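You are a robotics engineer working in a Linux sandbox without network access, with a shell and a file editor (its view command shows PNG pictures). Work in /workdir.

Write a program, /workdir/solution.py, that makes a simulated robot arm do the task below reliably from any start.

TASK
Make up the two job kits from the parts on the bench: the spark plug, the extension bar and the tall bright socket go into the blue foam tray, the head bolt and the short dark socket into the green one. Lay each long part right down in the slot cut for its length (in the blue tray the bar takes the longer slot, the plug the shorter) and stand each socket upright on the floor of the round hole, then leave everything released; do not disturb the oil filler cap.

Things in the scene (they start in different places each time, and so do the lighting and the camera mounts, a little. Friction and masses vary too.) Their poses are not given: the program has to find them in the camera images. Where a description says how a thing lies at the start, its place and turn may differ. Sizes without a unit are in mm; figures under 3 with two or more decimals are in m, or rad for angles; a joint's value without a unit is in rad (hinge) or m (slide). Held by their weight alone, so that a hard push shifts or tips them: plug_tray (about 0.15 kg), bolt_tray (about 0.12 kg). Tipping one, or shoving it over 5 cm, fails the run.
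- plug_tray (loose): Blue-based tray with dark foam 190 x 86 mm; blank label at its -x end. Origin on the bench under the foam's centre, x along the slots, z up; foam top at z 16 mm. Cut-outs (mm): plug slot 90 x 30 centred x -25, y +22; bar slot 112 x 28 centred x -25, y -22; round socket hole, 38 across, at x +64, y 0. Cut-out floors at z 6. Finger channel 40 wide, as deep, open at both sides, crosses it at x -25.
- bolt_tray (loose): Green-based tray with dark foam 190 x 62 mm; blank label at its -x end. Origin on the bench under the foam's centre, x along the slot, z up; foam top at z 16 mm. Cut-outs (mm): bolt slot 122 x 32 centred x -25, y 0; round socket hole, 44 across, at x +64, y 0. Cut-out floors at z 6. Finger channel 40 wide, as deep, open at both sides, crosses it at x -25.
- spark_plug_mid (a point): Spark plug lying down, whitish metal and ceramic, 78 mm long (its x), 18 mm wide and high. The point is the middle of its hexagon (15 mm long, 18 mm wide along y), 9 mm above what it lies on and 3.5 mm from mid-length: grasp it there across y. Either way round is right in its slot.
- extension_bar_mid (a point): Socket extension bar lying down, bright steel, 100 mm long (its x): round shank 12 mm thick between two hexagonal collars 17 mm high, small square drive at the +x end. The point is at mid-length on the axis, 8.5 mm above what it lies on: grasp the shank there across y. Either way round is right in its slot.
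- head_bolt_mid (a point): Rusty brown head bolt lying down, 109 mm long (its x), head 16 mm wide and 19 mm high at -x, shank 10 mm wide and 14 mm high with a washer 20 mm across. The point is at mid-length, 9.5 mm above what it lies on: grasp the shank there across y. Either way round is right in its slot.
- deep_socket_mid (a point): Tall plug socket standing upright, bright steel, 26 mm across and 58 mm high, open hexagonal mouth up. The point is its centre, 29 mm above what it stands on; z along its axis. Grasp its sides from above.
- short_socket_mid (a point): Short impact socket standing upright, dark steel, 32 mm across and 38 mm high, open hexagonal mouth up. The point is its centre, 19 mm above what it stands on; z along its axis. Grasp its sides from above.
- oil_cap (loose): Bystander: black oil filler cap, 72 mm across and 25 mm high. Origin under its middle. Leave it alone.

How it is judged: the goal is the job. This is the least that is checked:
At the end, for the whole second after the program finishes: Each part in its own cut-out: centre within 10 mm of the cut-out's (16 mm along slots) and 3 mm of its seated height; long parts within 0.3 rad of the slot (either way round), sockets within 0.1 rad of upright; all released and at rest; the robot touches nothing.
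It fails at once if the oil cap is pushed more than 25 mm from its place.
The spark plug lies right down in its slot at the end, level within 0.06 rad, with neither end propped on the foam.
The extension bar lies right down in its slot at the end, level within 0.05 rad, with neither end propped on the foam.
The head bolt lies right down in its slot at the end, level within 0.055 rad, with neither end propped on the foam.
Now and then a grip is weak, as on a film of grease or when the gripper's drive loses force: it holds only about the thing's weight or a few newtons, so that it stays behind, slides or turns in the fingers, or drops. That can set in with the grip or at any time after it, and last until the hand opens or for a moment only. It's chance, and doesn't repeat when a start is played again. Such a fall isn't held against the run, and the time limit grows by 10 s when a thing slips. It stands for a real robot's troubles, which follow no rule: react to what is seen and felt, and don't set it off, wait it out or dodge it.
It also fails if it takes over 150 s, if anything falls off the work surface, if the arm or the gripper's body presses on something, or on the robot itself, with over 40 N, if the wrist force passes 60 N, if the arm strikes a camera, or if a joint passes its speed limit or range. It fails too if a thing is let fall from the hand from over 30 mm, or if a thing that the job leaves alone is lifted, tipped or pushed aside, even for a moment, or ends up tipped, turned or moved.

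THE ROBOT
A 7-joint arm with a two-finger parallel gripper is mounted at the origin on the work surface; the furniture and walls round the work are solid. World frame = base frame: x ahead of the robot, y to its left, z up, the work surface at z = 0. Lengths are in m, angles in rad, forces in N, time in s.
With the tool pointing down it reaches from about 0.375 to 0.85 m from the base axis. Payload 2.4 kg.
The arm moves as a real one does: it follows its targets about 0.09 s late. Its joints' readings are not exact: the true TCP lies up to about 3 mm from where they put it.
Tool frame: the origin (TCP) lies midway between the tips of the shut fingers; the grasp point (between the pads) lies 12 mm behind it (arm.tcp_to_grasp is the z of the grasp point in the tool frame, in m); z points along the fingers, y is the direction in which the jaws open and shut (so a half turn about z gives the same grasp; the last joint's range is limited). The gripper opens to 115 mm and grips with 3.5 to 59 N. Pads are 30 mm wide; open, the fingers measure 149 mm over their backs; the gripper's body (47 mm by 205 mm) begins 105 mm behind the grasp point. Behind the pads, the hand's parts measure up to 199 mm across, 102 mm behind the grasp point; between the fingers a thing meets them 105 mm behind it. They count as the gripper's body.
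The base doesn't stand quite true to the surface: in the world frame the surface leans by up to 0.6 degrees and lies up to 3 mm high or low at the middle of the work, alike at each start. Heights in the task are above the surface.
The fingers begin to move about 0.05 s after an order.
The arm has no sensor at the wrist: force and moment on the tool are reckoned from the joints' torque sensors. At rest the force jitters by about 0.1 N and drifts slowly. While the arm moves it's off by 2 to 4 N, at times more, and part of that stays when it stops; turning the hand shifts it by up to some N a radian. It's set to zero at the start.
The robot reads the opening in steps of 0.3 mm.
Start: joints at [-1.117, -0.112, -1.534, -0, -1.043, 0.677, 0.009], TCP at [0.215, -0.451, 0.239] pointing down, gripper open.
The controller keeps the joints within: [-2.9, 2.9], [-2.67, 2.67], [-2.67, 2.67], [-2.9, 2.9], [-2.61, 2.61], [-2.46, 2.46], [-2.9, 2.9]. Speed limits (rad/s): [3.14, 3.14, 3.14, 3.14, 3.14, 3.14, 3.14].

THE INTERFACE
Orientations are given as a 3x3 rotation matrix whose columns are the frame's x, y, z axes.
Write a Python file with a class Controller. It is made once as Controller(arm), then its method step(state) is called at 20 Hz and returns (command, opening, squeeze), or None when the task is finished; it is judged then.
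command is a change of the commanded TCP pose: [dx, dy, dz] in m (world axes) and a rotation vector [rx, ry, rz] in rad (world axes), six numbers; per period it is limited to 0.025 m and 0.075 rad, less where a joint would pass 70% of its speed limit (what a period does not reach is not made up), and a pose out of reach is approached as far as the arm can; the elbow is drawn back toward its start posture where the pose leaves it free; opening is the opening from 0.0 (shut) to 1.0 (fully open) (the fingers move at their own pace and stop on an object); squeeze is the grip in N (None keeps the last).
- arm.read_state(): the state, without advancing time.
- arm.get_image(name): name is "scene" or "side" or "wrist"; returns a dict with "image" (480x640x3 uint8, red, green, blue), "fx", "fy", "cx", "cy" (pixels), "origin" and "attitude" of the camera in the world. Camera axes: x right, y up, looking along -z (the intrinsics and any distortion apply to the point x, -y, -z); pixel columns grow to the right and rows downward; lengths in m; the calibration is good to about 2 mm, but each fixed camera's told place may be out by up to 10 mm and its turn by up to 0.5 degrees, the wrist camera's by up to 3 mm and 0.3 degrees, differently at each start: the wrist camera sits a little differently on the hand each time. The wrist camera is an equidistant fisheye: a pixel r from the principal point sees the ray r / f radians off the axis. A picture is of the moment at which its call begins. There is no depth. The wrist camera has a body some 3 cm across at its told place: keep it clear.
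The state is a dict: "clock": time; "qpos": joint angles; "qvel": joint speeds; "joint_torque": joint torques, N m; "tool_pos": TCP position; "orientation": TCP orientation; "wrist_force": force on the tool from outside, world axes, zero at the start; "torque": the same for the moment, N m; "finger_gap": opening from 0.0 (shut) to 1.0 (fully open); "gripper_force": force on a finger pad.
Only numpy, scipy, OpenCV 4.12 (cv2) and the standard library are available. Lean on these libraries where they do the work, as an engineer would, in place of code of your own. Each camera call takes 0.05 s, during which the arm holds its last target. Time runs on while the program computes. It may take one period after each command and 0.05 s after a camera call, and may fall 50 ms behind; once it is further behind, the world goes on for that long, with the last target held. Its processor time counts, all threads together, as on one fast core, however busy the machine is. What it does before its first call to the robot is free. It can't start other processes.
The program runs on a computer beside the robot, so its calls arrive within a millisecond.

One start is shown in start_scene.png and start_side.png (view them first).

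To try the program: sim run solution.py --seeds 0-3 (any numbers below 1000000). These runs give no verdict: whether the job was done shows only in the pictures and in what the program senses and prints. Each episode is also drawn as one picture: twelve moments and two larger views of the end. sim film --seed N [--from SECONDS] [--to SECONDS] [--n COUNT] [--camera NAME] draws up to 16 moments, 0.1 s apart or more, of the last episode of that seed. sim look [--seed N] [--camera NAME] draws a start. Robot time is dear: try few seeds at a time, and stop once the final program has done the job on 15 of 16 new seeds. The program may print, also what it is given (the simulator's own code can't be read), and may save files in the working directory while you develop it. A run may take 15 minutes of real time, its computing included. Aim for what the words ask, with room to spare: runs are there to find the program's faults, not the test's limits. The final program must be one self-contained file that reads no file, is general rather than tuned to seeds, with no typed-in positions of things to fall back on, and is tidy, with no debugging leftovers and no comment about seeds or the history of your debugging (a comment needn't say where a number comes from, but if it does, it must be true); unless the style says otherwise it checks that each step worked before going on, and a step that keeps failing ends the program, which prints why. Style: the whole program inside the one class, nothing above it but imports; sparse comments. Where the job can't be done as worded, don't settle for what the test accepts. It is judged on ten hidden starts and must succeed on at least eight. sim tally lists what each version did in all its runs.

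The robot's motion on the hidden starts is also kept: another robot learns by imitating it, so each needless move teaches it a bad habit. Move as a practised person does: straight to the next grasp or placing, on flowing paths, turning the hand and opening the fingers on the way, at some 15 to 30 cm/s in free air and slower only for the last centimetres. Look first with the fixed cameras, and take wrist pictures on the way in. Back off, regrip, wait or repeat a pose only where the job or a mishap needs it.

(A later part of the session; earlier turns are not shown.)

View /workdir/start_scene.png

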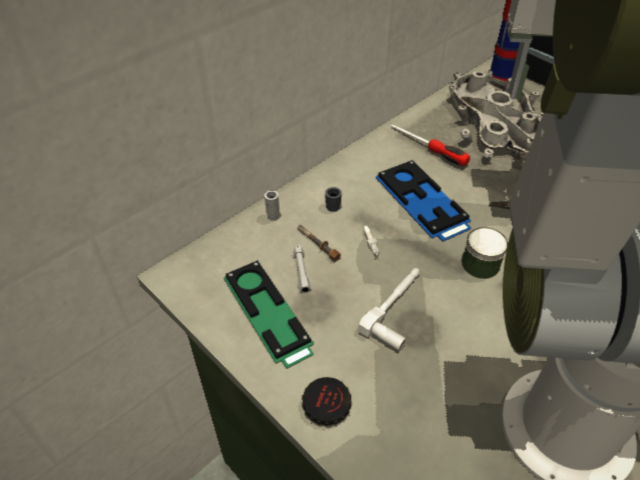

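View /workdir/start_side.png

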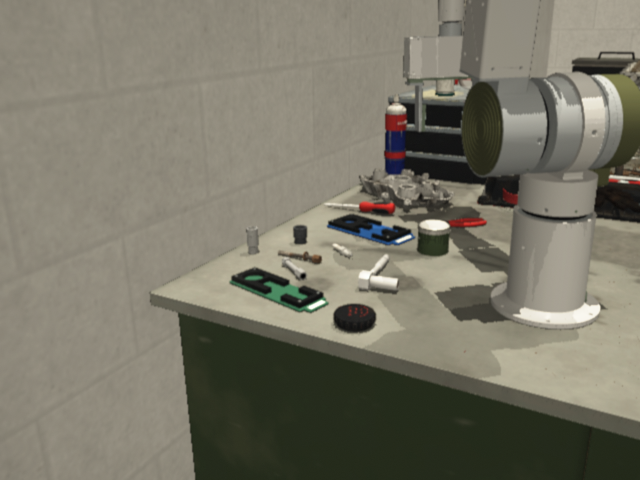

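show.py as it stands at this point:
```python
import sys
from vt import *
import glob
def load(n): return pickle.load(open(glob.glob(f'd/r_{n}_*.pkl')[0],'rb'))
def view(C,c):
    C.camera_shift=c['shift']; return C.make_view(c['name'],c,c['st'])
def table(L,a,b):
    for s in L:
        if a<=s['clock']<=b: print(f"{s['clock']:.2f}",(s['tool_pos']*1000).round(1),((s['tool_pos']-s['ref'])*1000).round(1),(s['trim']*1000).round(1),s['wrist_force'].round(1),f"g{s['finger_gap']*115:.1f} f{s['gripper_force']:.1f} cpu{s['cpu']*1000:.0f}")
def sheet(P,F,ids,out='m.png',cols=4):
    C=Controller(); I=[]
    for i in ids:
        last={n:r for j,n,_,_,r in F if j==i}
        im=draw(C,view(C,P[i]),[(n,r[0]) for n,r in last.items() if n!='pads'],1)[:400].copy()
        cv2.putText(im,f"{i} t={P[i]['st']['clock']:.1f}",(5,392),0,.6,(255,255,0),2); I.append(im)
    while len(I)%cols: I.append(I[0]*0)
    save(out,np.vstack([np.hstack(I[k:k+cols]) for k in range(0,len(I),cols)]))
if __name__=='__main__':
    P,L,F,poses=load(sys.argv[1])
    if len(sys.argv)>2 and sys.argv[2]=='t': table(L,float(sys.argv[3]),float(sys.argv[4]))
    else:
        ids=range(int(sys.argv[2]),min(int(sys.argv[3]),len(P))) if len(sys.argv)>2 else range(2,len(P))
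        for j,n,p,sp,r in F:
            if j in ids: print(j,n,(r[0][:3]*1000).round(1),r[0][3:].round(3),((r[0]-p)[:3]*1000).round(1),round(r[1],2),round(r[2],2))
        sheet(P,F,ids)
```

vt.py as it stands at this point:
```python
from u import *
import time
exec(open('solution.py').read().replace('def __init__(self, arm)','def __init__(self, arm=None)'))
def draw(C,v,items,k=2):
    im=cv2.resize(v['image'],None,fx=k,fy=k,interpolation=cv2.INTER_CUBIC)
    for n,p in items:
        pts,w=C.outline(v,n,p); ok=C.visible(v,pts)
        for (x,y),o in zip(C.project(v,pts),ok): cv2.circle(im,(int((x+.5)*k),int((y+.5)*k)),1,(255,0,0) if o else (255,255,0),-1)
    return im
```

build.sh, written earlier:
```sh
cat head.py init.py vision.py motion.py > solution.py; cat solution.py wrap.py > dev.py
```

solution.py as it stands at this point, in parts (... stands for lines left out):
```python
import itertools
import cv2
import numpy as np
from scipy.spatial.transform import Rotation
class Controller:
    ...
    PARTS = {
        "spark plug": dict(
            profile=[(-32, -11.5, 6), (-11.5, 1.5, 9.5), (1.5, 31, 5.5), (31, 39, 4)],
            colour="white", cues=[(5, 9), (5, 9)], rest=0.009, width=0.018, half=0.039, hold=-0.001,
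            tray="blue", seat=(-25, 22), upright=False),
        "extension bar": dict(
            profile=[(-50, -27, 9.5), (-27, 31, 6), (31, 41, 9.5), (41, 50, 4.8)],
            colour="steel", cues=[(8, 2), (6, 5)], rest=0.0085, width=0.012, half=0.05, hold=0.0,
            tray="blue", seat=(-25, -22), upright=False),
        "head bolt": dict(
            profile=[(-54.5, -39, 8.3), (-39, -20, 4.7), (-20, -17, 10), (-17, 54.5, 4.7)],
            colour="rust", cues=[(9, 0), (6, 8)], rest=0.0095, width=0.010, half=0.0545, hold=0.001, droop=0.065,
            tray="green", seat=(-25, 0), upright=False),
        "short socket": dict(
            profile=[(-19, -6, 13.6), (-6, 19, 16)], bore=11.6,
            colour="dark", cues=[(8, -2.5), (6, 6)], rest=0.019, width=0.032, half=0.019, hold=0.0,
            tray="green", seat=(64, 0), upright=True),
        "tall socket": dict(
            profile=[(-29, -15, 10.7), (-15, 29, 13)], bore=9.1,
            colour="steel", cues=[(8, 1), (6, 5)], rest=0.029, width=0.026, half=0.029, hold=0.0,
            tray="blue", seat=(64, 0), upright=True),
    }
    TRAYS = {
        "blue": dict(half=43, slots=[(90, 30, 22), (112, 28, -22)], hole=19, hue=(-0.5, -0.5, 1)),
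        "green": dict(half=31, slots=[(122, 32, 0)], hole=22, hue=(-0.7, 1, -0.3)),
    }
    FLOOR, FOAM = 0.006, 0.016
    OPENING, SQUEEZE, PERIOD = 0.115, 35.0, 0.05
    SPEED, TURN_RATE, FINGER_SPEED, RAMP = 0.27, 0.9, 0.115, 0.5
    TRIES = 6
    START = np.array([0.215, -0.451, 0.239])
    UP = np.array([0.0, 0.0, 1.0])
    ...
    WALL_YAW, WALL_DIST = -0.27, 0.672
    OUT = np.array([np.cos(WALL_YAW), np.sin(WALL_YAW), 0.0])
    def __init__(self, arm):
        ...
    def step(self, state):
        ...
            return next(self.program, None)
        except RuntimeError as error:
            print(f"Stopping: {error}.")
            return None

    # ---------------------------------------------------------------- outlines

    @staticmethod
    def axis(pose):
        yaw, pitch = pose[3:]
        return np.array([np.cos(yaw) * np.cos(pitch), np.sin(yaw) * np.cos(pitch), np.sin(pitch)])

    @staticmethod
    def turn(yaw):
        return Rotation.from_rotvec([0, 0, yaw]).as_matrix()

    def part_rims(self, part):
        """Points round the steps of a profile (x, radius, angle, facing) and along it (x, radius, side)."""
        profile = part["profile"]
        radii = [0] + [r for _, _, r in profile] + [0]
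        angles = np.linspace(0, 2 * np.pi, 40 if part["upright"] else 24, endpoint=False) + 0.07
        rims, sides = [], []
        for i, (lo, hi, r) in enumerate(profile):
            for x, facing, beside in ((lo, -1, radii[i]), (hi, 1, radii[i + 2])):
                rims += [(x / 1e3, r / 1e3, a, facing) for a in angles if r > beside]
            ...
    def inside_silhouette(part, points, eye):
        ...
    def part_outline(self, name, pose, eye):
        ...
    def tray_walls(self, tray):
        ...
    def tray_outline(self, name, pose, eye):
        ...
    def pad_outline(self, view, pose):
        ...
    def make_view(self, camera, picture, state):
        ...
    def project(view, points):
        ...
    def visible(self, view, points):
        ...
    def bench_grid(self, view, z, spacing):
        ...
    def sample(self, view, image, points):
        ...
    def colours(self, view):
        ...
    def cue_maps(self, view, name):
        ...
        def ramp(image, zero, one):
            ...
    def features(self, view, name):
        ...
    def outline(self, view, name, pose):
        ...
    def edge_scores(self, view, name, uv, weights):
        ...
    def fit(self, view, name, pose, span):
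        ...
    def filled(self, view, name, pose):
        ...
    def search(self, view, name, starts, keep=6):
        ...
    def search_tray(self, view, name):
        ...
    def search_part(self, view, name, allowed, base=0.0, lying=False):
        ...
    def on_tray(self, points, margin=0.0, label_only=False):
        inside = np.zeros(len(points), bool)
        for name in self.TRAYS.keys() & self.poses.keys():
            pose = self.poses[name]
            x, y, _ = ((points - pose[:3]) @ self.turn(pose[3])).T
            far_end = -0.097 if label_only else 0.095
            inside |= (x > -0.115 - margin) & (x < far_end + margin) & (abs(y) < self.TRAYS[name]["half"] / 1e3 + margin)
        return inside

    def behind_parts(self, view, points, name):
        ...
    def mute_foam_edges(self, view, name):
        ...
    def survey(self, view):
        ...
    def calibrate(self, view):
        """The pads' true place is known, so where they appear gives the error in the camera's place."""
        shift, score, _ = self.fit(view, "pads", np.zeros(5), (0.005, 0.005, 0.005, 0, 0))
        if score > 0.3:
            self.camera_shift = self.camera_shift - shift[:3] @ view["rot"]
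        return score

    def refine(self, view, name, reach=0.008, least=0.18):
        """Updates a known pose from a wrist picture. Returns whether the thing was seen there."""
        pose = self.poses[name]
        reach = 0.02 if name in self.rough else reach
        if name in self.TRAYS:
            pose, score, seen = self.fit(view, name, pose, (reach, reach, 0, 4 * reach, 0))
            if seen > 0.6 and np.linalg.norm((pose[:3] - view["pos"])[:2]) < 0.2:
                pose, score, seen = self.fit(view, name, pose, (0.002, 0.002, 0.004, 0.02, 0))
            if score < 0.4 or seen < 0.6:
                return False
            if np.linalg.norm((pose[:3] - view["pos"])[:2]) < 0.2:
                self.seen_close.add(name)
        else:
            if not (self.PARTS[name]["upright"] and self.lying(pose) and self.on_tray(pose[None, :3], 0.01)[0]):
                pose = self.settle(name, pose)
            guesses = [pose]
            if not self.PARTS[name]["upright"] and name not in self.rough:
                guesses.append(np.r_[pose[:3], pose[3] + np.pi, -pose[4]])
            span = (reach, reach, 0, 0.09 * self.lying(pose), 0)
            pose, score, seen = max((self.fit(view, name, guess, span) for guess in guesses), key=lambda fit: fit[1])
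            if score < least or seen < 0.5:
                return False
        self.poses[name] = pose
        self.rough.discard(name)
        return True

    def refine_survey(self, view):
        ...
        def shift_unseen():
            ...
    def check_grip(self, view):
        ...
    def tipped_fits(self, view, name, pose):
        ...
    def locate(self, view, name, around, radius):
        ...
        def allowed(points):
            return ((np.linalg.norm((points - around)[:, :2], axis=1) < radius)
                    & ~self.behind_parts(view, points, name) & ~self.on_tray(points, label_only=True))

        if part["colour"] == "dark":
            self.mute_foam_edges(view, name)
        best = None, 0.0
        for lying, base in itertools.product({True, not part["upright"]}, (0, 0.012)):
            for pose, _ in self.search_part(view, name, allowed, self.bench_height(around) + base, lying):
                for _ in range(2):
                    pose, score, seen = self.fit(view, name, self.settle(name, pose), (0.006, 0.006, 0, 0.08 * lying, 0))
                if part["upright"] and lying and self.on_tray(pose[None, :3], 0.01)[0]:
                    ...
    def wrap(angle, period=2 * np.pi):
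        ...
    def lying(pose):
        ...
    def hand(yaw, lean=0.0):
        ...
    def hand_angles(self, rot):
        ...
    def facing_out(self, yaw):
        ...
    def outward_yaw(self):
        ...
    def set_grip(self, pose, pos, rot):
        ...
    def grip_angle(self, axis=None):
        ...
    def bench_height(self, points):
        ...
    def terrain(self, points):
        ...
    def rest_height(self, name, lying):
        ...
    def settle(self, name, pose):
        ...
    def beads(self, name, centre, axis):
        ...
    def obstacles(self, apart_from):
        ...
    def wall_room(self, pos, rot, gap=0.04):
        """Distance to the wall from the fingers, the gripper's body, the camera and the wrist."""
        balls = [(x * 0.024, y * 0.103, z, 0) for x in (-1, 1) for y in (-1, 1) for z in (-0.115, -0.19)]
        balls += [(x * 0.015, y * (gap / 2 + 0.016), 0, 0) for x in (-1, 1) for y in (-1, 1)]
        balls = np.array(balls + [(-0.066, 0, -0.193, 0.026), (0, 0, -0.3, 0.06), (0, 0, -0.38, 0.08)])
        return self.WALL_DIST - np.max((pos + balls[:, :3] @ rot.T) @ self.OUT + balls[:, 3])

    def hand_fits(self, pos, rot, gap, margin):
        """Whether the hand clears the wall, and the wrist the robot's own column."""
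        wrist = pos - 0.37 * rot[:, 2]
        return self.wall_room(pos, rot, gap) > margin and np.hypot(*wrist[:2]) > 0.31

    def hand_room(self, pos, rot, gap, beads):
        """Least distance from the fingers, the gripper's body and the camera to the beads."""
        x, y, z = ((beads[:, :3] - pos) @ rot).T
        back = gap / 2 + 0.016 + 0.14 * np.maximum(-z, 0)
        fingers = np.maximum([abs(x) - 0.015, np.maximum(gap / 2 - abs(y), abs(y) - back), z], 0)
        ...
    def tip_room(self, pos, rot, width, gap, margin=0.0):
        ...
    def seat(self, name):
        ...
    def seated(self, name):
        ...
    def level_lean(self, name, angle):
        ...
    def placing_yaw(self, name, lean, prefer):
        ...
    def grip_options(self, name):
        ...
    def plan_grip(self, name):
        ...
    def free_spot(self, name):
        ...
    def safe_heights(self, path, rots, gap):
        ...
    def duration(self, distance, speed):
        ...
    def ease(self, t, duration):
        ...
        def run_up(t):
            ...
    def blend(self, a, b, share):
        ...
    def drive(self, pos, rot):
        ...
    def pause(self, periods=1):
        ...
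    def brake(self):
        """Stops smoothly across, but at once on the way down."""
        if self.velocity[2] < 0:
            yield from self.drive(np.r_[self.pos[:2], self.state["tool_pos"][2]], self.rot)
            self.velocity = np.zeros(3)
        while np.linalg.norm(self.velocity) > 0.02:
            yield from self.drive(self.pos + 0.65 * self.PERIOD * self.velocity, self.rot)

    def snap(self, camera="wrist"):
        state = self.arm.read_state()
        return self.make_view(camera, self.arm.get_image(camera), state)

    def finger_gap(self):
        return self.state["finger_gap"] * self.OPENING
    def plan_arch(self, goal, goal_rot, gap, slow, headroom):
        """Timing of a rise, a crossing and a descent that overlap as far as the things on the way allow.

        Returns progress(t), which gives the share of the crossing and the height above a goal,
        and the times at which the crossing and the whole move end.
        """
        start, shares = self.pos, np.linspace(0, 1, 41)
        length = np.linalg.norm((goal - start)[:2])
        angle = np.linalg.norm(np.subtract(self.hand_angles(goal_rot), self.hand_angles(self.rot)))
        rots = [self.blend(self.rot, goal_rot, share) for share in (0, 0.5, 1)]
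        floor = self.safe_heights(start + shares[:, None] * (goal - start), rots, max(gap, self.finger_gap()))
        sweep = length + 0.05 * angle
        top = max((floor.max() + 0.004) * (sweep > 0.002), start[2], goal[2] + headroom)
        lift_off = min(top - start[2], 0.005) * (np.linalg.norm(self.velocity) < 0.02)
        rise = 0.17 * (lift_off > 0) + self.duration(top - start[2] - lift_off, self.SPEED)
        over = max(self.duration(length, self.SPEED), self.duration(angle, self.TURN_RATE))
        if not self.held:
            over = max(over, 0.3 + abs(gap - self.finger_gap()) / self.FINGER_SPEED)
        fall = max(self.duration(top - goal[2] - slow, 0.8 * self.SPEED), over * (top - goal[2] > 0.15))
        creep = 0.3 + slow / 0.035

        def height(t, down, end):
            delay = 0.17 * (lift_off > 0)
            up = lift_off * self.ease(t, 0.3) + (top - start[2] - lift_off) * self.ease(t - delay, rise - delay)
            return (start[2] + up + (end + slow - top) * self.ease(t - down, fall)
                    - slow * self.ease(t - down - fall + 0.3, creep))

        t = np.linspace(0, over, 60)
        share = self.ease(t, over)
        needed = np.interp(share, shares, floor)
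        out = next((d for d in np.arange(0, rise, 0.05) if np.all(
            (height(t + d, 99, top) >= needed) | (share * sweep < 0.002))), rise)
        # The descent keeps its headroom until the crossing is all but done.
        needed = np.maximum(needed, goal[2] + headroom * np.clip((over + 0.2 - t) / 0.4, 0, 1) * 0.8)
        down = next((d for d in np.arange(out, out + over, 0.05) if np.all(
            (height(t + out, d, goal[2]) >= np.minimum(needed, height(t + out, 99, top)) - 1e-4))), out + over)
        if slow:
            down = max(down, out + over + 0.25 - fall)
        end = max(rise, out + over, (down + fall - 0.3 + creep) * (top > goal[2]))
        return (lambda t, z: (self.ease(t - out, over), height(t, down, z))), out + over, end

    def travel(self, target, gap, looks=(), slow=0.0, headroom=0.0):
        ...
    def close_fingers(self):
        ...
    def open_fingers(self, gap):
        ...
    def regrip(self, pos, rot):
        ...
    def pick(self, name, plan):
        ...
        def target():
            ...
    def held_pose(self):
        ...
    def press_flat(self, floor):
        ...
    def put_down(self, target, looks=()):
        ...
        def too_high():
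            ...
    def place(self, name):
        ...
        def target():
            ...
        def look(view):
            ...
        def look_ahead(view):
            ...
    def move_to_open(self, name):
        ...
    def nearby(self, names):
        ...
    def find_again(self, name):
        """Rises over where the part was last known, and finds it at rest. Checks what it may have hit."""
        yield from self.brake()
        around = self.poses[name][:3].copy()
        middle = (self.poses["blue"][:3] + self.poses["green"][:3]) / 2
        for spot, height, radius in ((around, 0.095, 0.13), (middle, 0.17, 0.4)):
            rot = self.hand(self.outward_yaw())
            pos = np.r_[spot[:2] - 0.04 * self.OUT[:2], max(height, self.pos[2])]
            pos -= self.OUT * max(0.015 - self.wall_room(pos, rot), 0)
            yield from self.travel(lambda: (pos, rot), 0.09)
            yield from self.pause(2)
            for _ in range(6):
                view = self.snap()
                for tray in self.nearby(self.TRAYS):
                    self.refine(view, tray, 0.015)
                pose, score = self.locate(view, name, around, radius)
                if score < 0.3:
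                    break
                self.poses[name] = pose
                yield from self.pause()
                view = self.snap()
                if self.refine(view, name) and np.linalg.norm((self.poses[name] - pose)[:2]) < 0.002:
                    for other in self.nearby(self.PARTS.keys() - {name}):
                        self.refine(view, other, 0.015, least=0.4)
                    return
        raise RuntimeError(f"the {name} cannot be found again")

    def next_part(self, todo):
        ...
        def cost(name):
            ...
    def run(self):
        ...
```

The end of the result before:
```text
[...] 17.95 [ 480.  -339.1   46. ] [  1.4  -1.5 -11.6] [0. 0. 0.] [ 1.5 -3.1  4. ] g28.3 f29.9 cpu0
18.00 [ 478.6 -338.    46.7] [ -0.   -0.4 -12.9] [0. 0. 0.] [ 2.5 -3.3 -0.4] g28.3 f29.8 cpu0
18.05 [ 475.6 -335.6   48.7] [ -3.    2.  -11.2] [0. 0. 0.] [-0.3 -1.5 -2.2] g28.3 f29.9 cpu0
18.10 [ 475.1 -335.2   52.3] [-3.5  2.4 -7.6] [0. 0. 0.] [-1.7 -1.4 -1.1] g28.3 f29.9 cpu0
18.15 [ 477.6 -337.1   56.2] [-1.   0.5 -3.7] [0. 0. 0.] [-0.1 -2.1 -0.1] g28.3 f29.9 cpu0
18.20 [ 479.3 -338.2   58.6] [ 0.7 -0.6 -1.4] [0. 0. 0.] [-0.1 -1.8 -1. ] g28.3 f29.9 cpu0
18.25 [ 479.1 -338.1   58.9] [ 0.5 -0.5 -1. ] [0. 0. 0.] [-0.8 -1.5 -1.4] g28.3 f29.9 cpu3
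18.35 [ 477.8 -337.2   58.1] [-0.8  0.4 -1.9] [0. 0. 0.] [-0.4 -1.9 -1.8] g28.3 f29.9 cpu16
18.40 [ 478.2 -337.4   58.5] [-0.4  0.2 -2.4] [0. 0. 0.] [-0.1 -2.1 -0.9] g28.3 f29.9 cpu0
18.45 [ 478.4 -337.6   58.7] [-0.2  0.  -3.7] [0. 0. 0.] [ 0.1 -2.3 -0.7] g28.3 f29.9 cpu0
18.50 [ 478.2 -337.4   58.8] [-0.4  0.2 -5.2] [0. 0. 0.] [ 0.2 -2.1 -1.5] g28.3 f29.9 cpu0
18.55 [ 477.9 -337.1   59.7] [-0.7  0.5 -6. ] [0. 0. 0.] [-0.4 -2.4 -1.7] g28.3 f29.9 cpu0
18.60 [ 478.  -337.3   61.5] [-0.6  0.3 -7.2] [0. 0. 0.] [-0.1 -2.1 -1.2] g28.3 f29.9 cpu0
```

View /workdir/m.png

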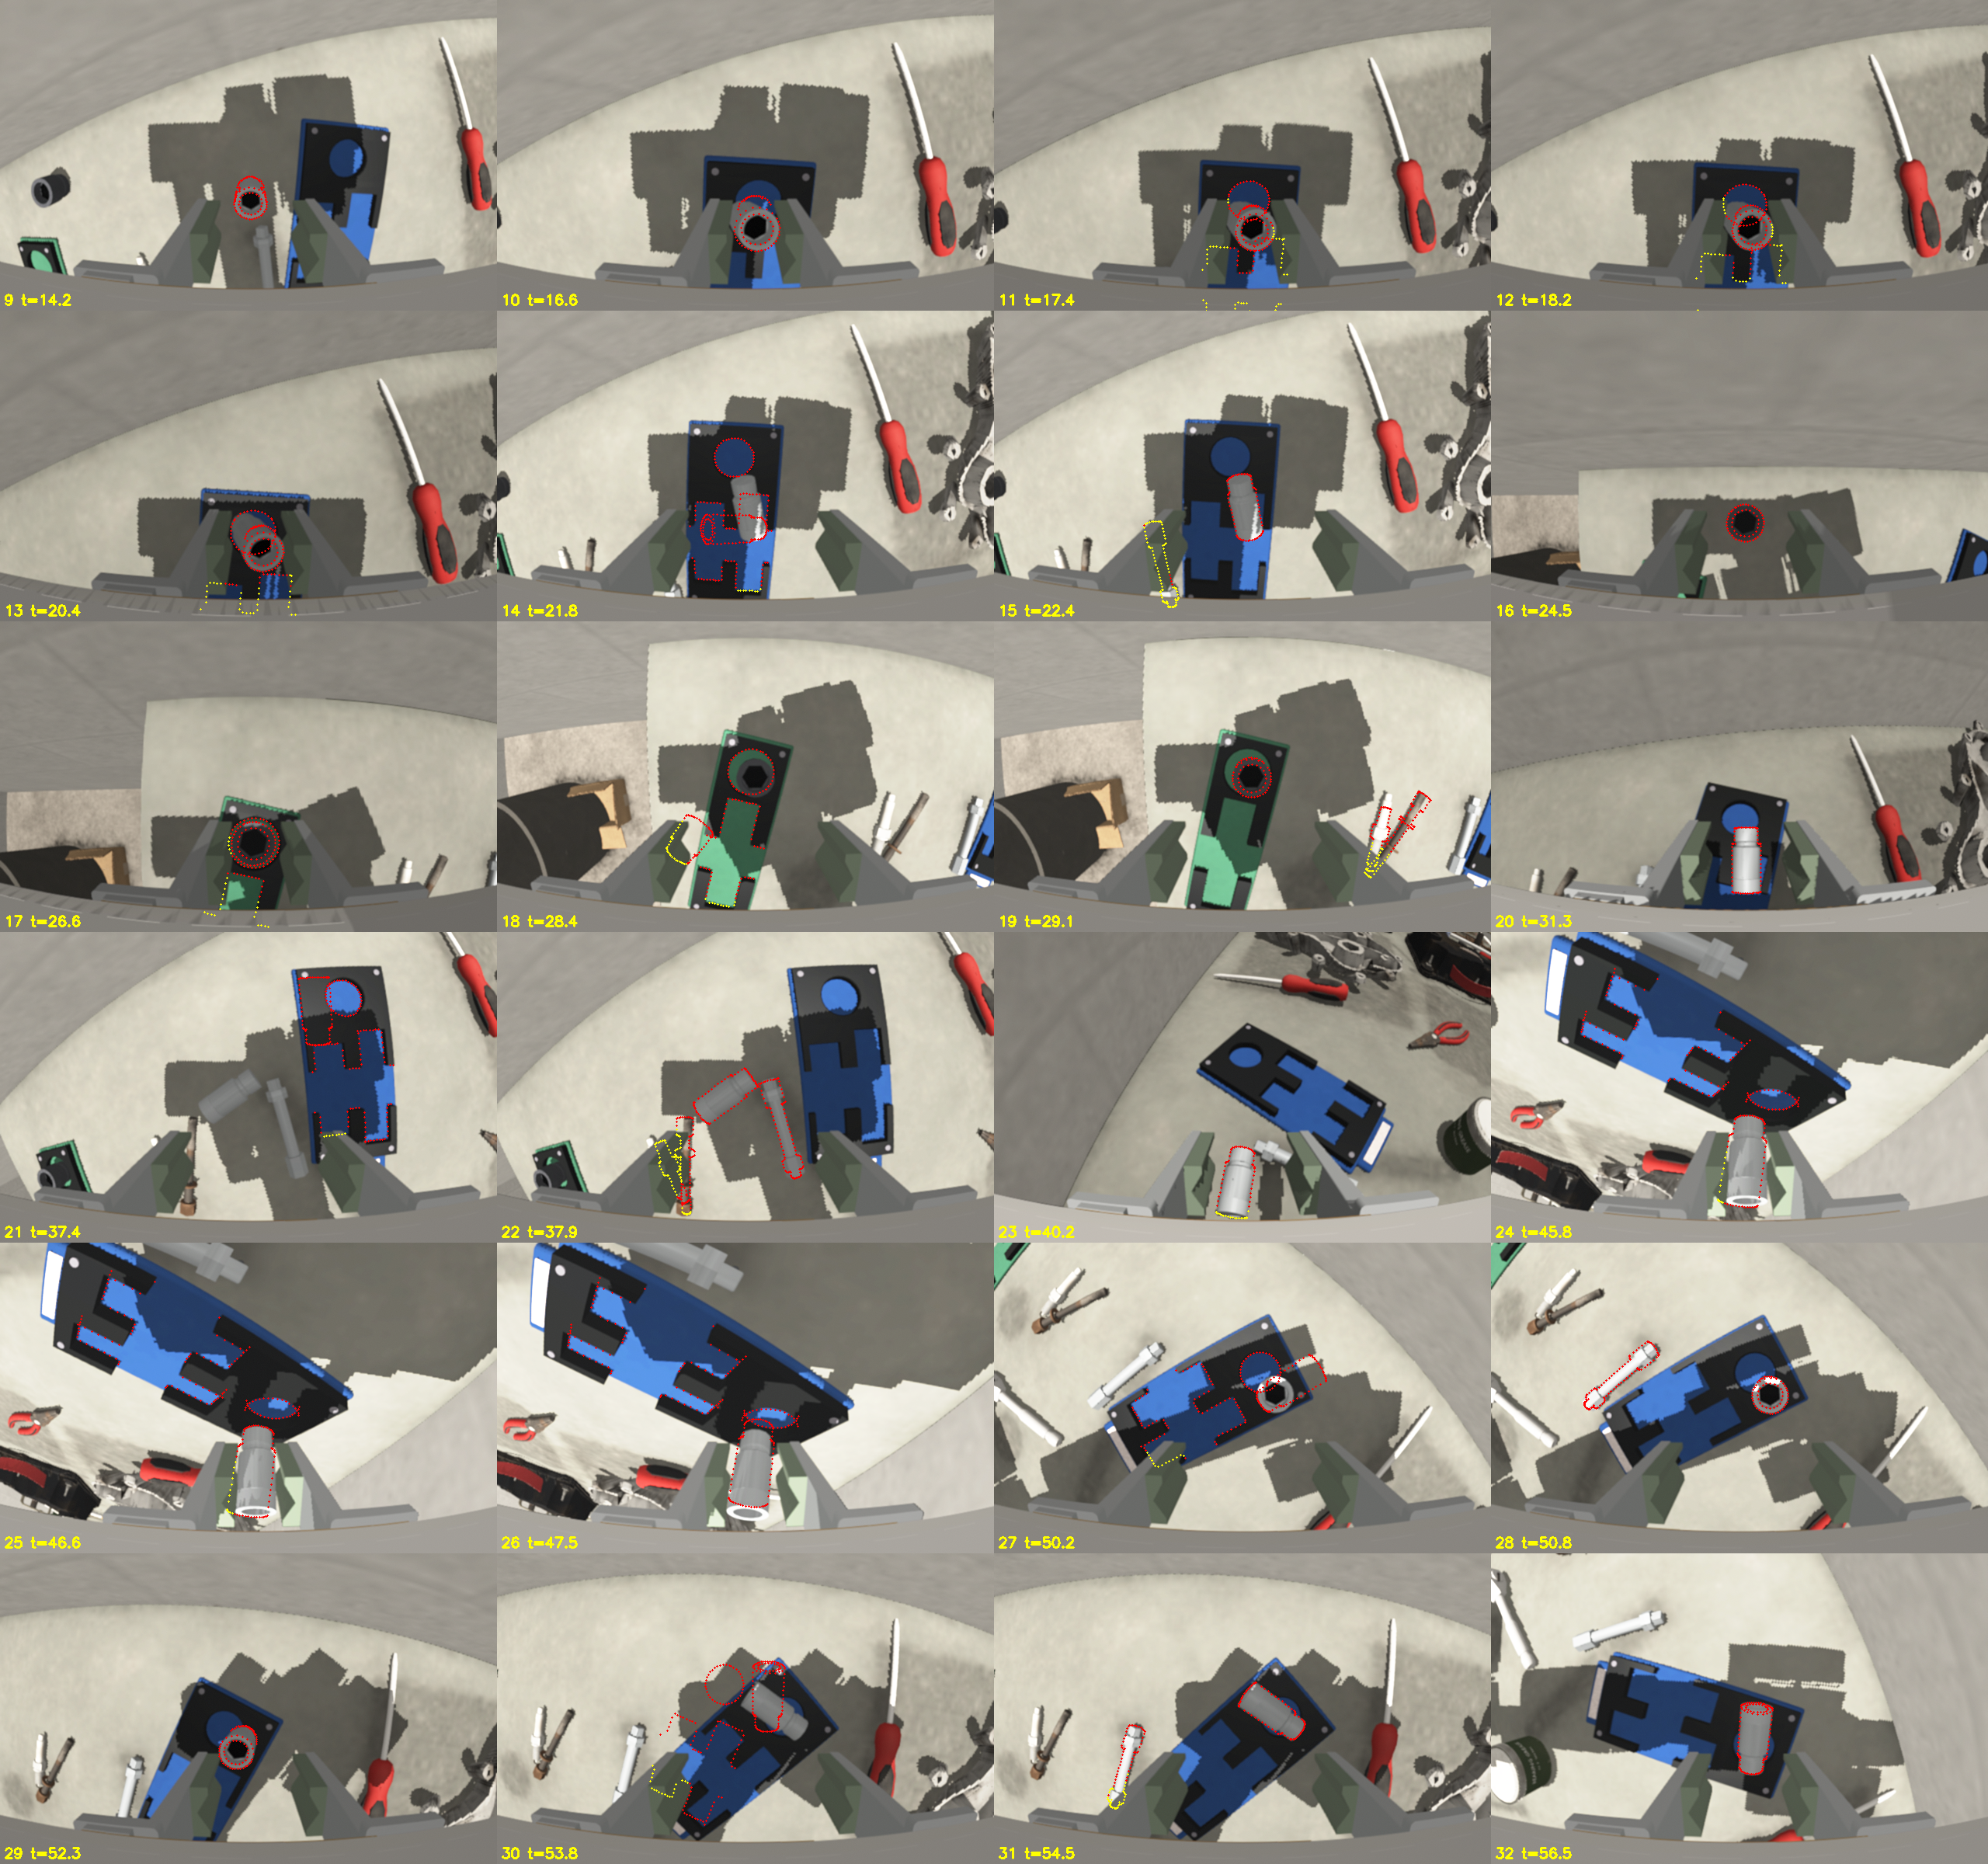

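```bash
cd /workdir && python3 - <<'E'
s=open('motion.py').read()
s=s.replace('''    def hand_fits(self, pos, rot, gap, margin):
        """Whether the hand clears the wall, and the wrist the robot's own column."""
        wrist = pos - 0.37 * rot[:, 2]
        return self.wall_room(pos, rot, gap) > margin and np.hypot(*wrist[:2]) > 0.31
''','''    @staticmethod
    def wrist_radius(pos, rot):
        return np.hypot(*(pos - 0.37 * rot[:, 2])[:2])

    def hand_fits(self, pos, rot, gap, margin):
        """Whether the hand clears the wall, and the wrist the robot's own column."""
        return self.wall_room(pos, rot, gap) > margin and self.wrist_radius(pos, rot) > 0.31
''')
s=s.replace('''        if not self.held:
            over = max(over, 0.3''','''        if min(map(self.wrist_radius, np.linspace(start, goal, 3), rots)) < 0.37:
            over *= 2  # With the wrist near the column, the joints must turn much faster.
        if not self.held:
            over = max(over, 0.3''')
s=s.replace('''                        self.refine(view, other, 0.015, least=0.4)
                    return
''','''                        self.refine(view, other, 0.015, least=0.4)
                    return self.resynchronise()
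''')
s=s.replace('''    def snap(self''','''    def resynchronise(self):
        """At rest, takes up whatever the arm has dropped of its commands at a speed limit."""
        pos, rot = self.state["tool_pos"], self.state["orientation"]
        if np.linalg.norm(pos - self.pos) > 0.003 or np.linalg.norm(rot - self.rot) > 0.03:
            self.pos, self.rot = pos, rot

    def snap(self''')
s=s.replace("                    return self.resynchronise()\n","                    self.resynchronise()\n                    return\n")
open('motion.py','w').write(s)
E
sh build.sh; cat > t18.py <<'E'
from show import *
C=Controller()
for run in range(7,34):
    P,L,F,_=load(run)
    r=np.array([C.wrist_radius(s['tool_pos'],s['orientation']) for s in L]); q=np.array([abs(s['qvel']).max() for s in L])
    print(run,r.min().round(3),q.max().round(2),r[q.argmax()].round(3))
E
python3 t18.py; echo '{}' > inject.txt; cat solution.py | awk 'length>120' | wc -l; cat solution.py | awk 'length>120'; python3 -m pyflakes solution.py
```

```text
7 0.437 1.2 0.501
8 0.447 1.21 0.481
9 0.416 1.09 0.487
10 0.443 1.21 0.508
11 0.421 0.78 0.519
12 0.438 1.15 0.553
13 0.47 0.9 0.502
14 0.425 0.97 0.468
15 0.449 1.22 0.515
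16 0.461 0.95 0.49
17 0.437 1.31 0.452
18 0.409 0.85 0.43
19 0.454 1.86 0.455
20 0.366 1.56 0.406
21 0.448 1.0 0.488
22 0.45 1.09 0.454
23 0.322 1.17 0.471
24 0.424 0.87 0.501
25 0.443 1.07 0.453
26 0.44 0.92 0.505
27 0.453 0.74 0.514
28 0.441 1.35 0.498
29 0.418 1.05 0.464
30 0.449 1.01 0.546
31 0.444 1.4 0.461
32 0.382 1.42 0.414
33 0.323 2.2 0.325
7
            strength = strength + cv2.remap(gradient, uv, None, cv2.INTER_LINEAR).reshape(len(uv), *weight.shape) * weight
        return self.search(view, name, [(np.r_[middle, turn], group) for middle, group in zip(middles, groups) for turn in turns])
            inside |= (x > -0.115 - margin) & (x < far_end + margin) & (abs(y) < self.TRAYS[name]["half"] / 1e3 + margin)
                    pose, score, seen = self.fit(view, name, self.settle(name, pose), (0.006, 0.006, 0, 0.08 * lying, 0))
            direct = not by_ends and abs(final_lean) < 1 and self.placing_yaw(name, final_lean, self.WALL_YAW) is not None
            yield from self.drive(np.r_[(start + share * (goal - start))[:2], z], self.blend(start_rot, goal_rot, share))
            rot = self.hand(yaw if part["upright"] else self.facing_out(seat[3]), self.level_lean(name, self.grip_angle()))
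```

```bash
cd /workdir && cat > t19.py <<'E'
from vt import *
out=pickle.load(open('looks.pkl','rb')); I=[]
for k,c in enumerate(out):
    C=Controller(); v=C.make_view('scene',c,c['st']); C.survey(v)
    x,y=np.meshgrid(np.arange(.15,.75,.002),np.arange(.25,-.55,-.002)); g=np.stack([x,y,0*x+.01],-1)
    uv=C.project(v,g); im=cv2.remap(c['image'],uv,None,cv2.INTER_LINEAR); cv2.putText(im,str(k),(3,20),0,.7,(255,255,0),2); I.append(im[:400,:256])
save('m.png',np.vstack([np.hstack(I[i:i+10]) for i in range(0,40,10)]))
E
python3 t19.py
```

View /workdir/m.png

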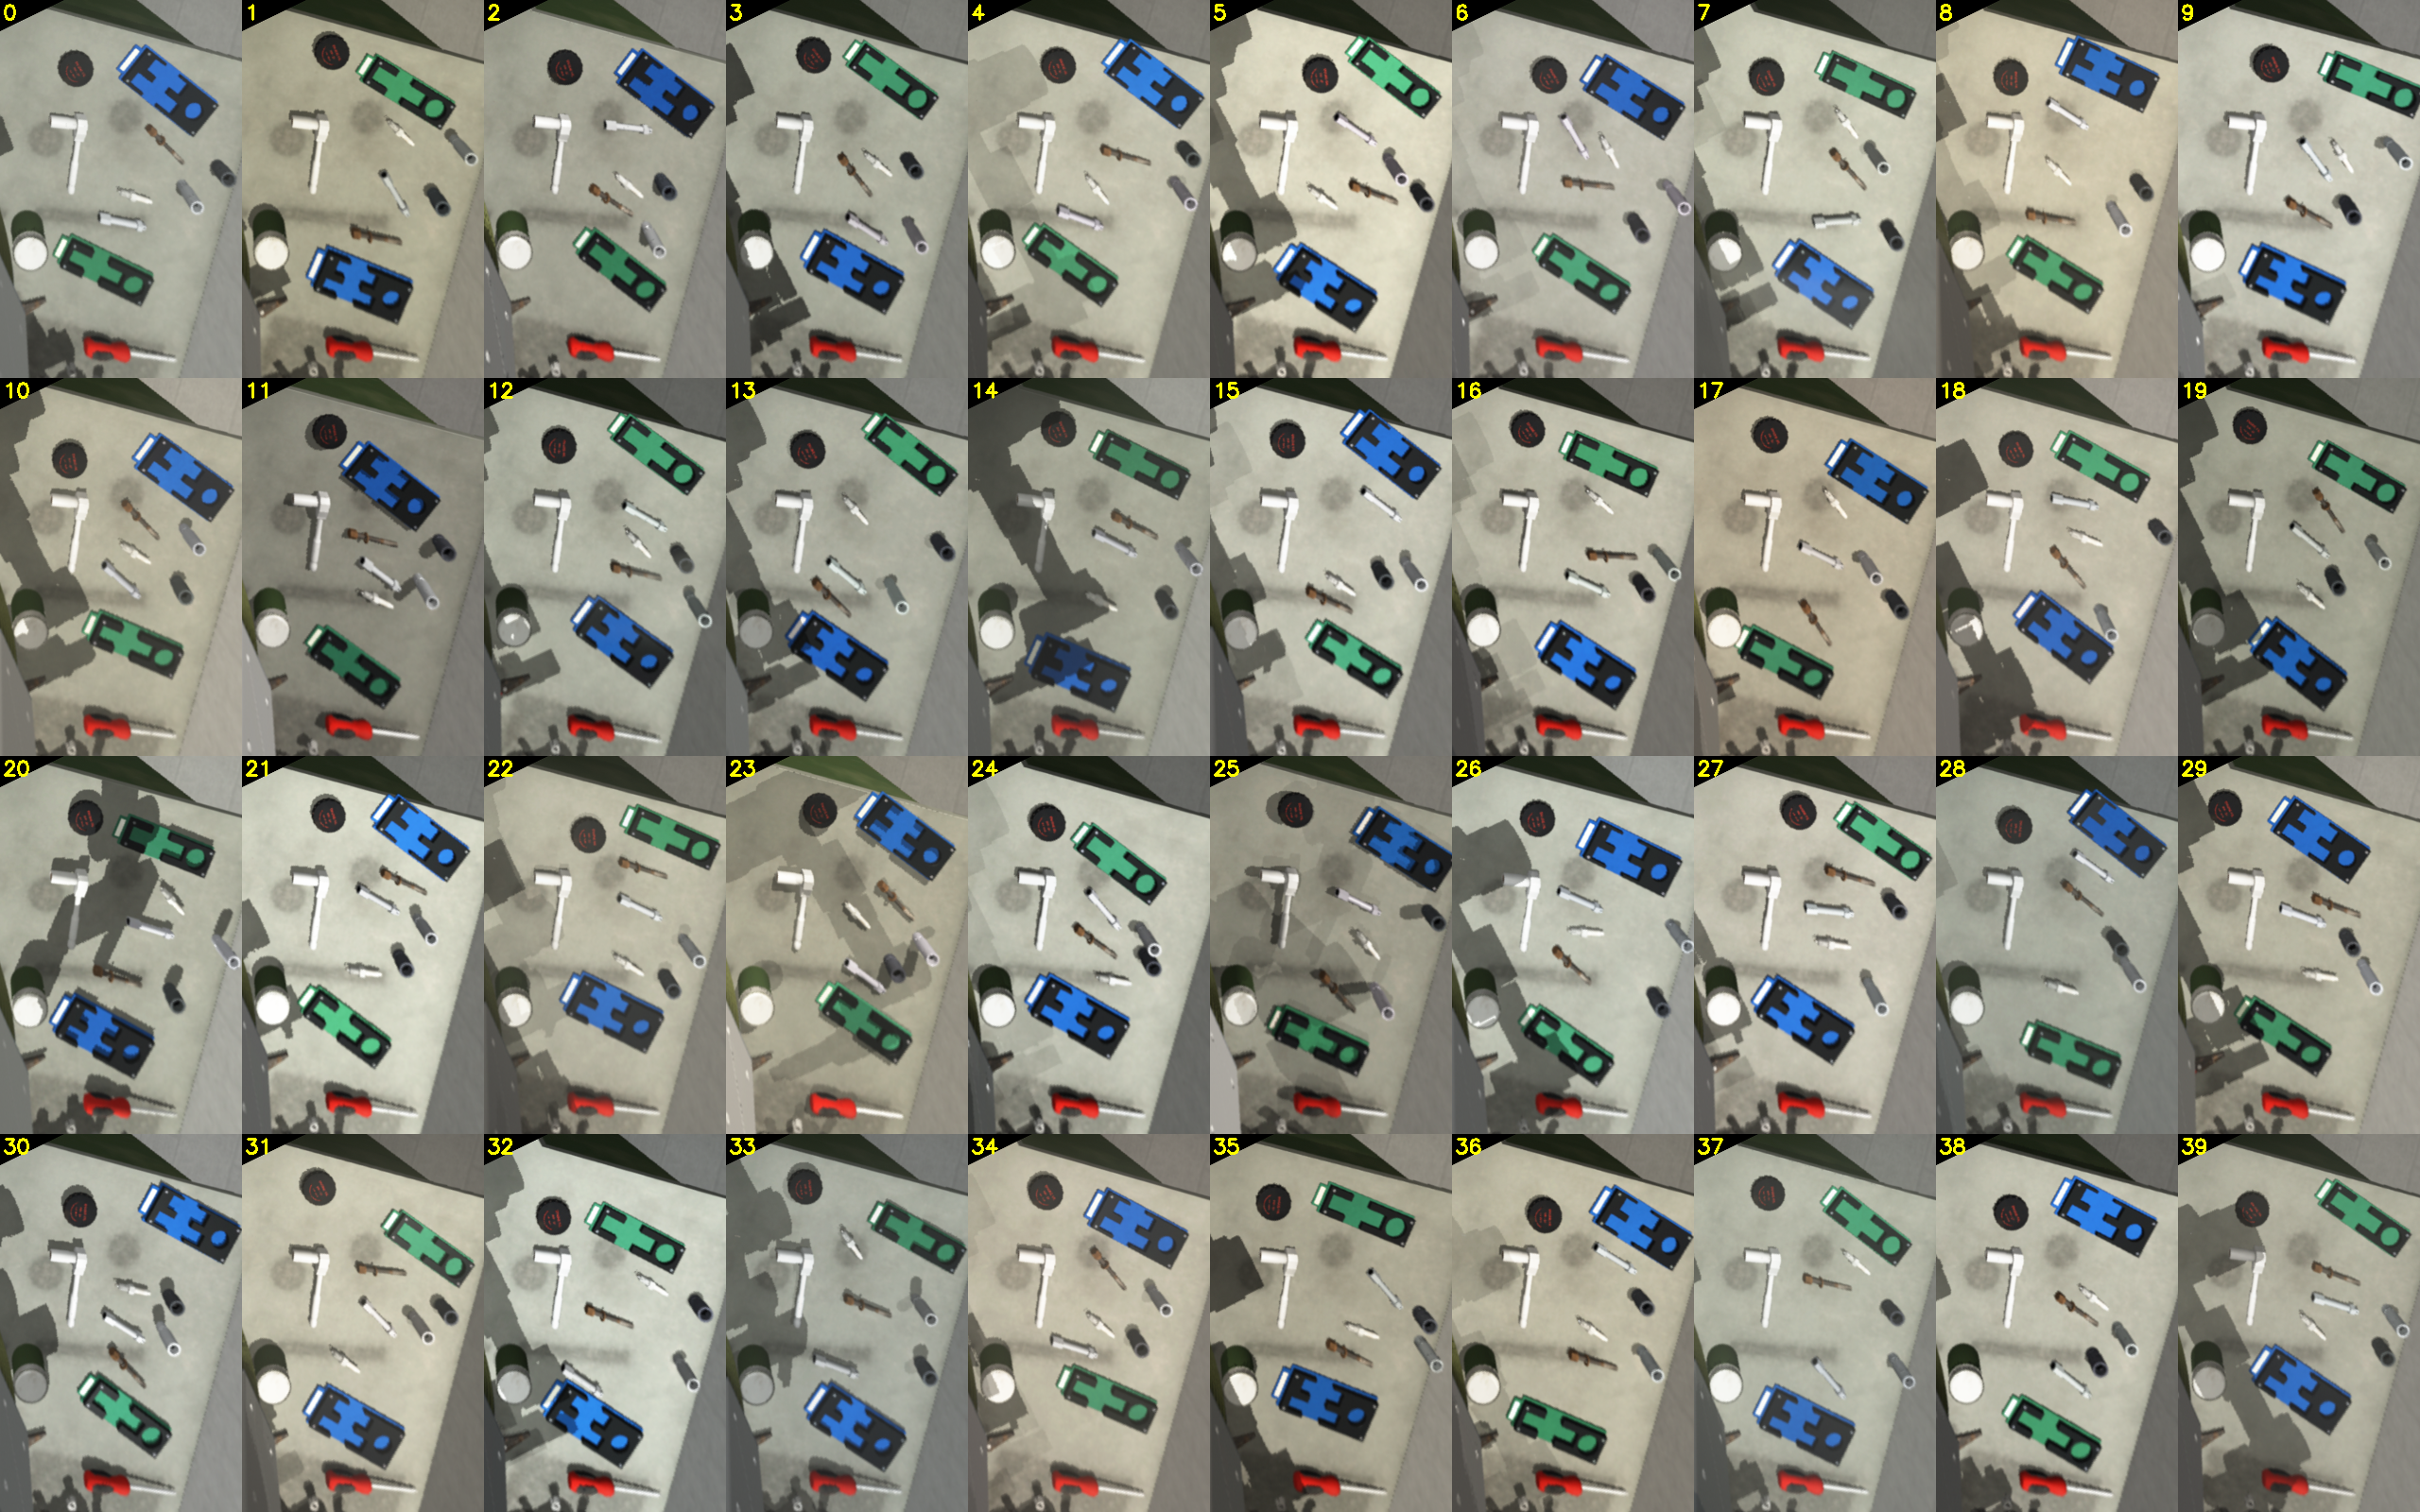

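```bash
cd /workdir && python3 - <<'E'
def rep(f,*pairs):
    s=open(f).read()
    for a,b in pairs:
        assert a in s,a
        s=s.replace(a,b)
    open(f,'w').write(s)
rep('vision.py',
('''            strength = strength + cv2.remap(gradient, uv, None, cv2.INTER_LINEAR).reshape(len(uv), *weight.shape) * weight
''','''            sampled = cv2.remap(gradient, uv, None, cv2.INTER_LINEAR)
            strength = strength + sampled.reshape(len(uv), *weight.shape) * weight
'''),
('''        return self.search(view, name, [(np.r_[middle, turn], group) for middle, group in zip(middles, groups) for turn in turns])
''','''        starts = [(np.r_[middle, turn], group) for middle, group in zip(middles, groups) for turn in turns]
        return self.search(view, name, starts)
'''),
('''            far_end = -0.097 if label_only else 0.095
            inside |= (x > -0.115 - margin) & (x < far_end + margin) & (abs(y) < self.TRAYS[name]["half"] / 1e3 + margin)
''','''            far_end, half = -0.097 if label_only else 0.095, self.TRAYS[name]["half"] / 1e3
            inside |= (x > -0.115 - margin) & (x < far_end + margin) & (abs(y) < half + margin)
'''),
('''            self.camera_shift = self.camera_shift - shift[:3] @ view["rot"]
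        return score
''','''            self.camera_shift = self.camera_shift - shift[:3] @ view["rot"]

'''))
rep('motion.py',
('''                for _ in range(2):
                    pose, score, seen = self.fit(view, name, self.settle(name, pose), (0.006, 0.006, 0, 0.08 * lying, 0))
''','''                span = (0.006, 0.006, 0, 0.08 * lying, 0)
                for _ in range(2):
                    pose, score, seen = self.fit(view, name, self.settle(name, pose), span)
'''),
('''            direct = not by_ends and abs(final_lean) < 1 and self.placing_yaw(name, final_lean, self.WALL_YAW) is not None
''','''            direct = (not by_ends and abs(final_lean) < 1
                      and self.placing_yaw(name, final_lean, self.WALL_YAW) is not None)
'''),
('''            yield from self.drive(np.r_[(start + share * (goal - start))[:2], z], self.blend(start_rot, goal_rot, share))
''','''            x, y, _ = start + share * (goal - start)
            yield from self.drive(np.array([x, y, z]), self.blend(start_rot, goal_rot, share))
'''),
('''            rot = self.hand(yaw if part["upright"] else self.facing_out(seat[3]), self.level_lean(name, self.grip_angle()))
''','''            heading = yaw if part["upright"] else self.facing_out(seat[3])
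            rot = self.hand(heading, self.level_lean(name, self.grip_angle()))
'''))
E
sh build.sh; awk 'length>120' solution.py; grep -n -B3 -A2 "def refine(" solution.py; python3 - <<'E'
import re
s=open('/workdir/solution.py').read()
for n in re.findall(r'def (\w+)',s)+re.findall(r'self\.(\w+) =',s):
    if len(re.findall(r'\b'+n+r'\b',s))<2: print('unused',n)
E
grep -n "#" solution.py; sed -n '/def put_down/,/def move_to_open/p' solution.py; md5sum solution.py
```

```text
429-            self.camera_shift = self.camera_shift - shift[:3] @ view["rot"]
430-
431-
432:    def refine(self, view, name, reach=0.008, least=0.18):
433-        """Updates a known pose from a wrist picture. Returns whether the thing was seen there."""
434-        pose = self.poses[name]
unused __init__
15:    # Outlines and cut-outs are in mm, all else in m. A profile lists cylinders (from, to, radius).
16:    # cues weigh the signs of a part's edge (a fall in its colour, a fall in brightness) on bench and tray.
49:    # The workshop wall behind the bench: heading of its normal and distance from the base.
75:    # ---------------------------------------------------------------- outlines
170:    # ------------------------------------------------------------------ vision
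221:            # The cameras compress highlights, which would wash out the colour of a brightly lit bench.
366:        # Centres share an outline where it hardly changes among them.
415:        # The plainest parts go first, so that the others are not looked for where they lie.
515:    # ---------------------------------------------------------------- geometry
665:        # Taking it by its ends only serves to move it into the open.
669:            # A fallen socket is taken from the side of its mouth, so that a quarter turn stands it up.
738:    # ------------------------------------------------------------------ motion
812:            over *= 2  # With the wrist near the column, the joints must turn much faster.
829:        # The descent keeps its headroom until the crossing is all but done.
851:            # A picture holds the arm for a period, which the steps on either side make up.
878:    # -------------------------------------------------------------------- task
969:            # Stop, so that it can only fall straight down; if it stays, allow for its hanging lower.
1008:                # The fingers have as little play in their channel as the part has in its slot.
1096:        # Commands count from the nominal start pose, not from the reading of it.
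    def put_down(self, target, looks=()):
        """Carries the load to target() and lets go once it is down. Returns what went wrong, if anything."""
        name, gripped_at = self.held, (self.pos, self.rot)

        def too_high():
            return result == "touched" and self.state["tool_pos"][2] > target()[0][2] + 0.007

        for _ in range(self.TRIES):
            result = yield from self.travel(target, 0.0, looks, slow=0.013, headroom=0.028)
            if result != "weak" or self.state["tool_pos"][2] > gripped_at[0][2] + 0.003:
                break
            print(f"The grip on the {name} gave way before the lift.")
            yield from self.regrip(*gripped_at)
        if result == "weak":
            # Stop, so that it can only fall straight down; if it stays, allow for its hanging lower.
            print(f"The grip on the {name} weakened.")
            yield from self.brake()
            yield from self.pause(2)
            result, self.sag = "lost", 0.015
            if self.finger_gap() > self.grip_width - 0.005:
                if looks:
                    self.check_grip(self.snap())
                result = yield from self.travel(target, 0.0, looks, slow=0.022, headroom=0.04)
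        if too_high() and self.PARTS[name]["upright"] and looks:
            clear = self.pos + 0.012 * self.UP, self.rot
            result = yield from self.travel(lambda: clear, 0.0)
            if result != "lost":
                looks[-1][1](self.snap())
                yield from self.pause()
                result = yield from self.travel(target, 0.0, slow=0.02)
        elif too_high():
            yield from self.press_flat(target()[0][2] + 0.003)
        self.poses[name] = self.held_pose()
        if result == "lost":
            self.held, self.sag, self.gap = None, 0.0, self.finger_gap()
            return "slipped from the fingers"
        yield from self.open_fingers(self.grip_width + 0.011)
        return None

    def place(self, name):
        """Returns what went wrong, or None with the part seen in its cut-out."""
        part = self.PARTS[name]
        lean = self.level_lean(name, self.grip_angle())
        yaw = self.placing_yaw(name, lean, self.outward_yaw() if abs(lean) < 0.55 else self.WALL_YAW)
        if yaw is None:
            raise RuntimeError(f"there is no room for the hand to place the {name}")

        def target():
            seat = self.seat(name)
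            heading = yaw if part["upright"] else self.facing_out(seat[3])
            rot = self.hand(heading, self.level_lean(name, self.grip_angle()))
            offset = rot @ self.grip_centre
            if not part["upright"]:
                # The fingers have as little play in their channel as the part has in its slot.
                offset[:2] *= 1 - min(0.4, 0.003 / (np.linalg.norm(offset[:2]) + 1e-9))
            return seat[:3] - offset - 0.0015 * self.UP, rot

        def look(view):
            self.refine(view, part["tray"])
            self.jobs.append(lambda: self.check_grip(view))

        def look_ahead(view):
            self.refine(view, part["tray"])

        looks = [(0.6, look_ahead)] if part["upright"] and part["tray"] not in self.seen_close else []
        problem = yield from self.put_down(target, looks + [(0.15, look)])
        if problem:
            return problem
        view = self.snap()
        self.refine(view, part["tray"], 0.004)
        if not (self.refine(view, name) and self.seated(name)):
            return "did not go down into its cut-out"
        return None

    def move_to_open(self, name):
0c932451a59d4167a6fbb631d4e26527  solution.py
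```

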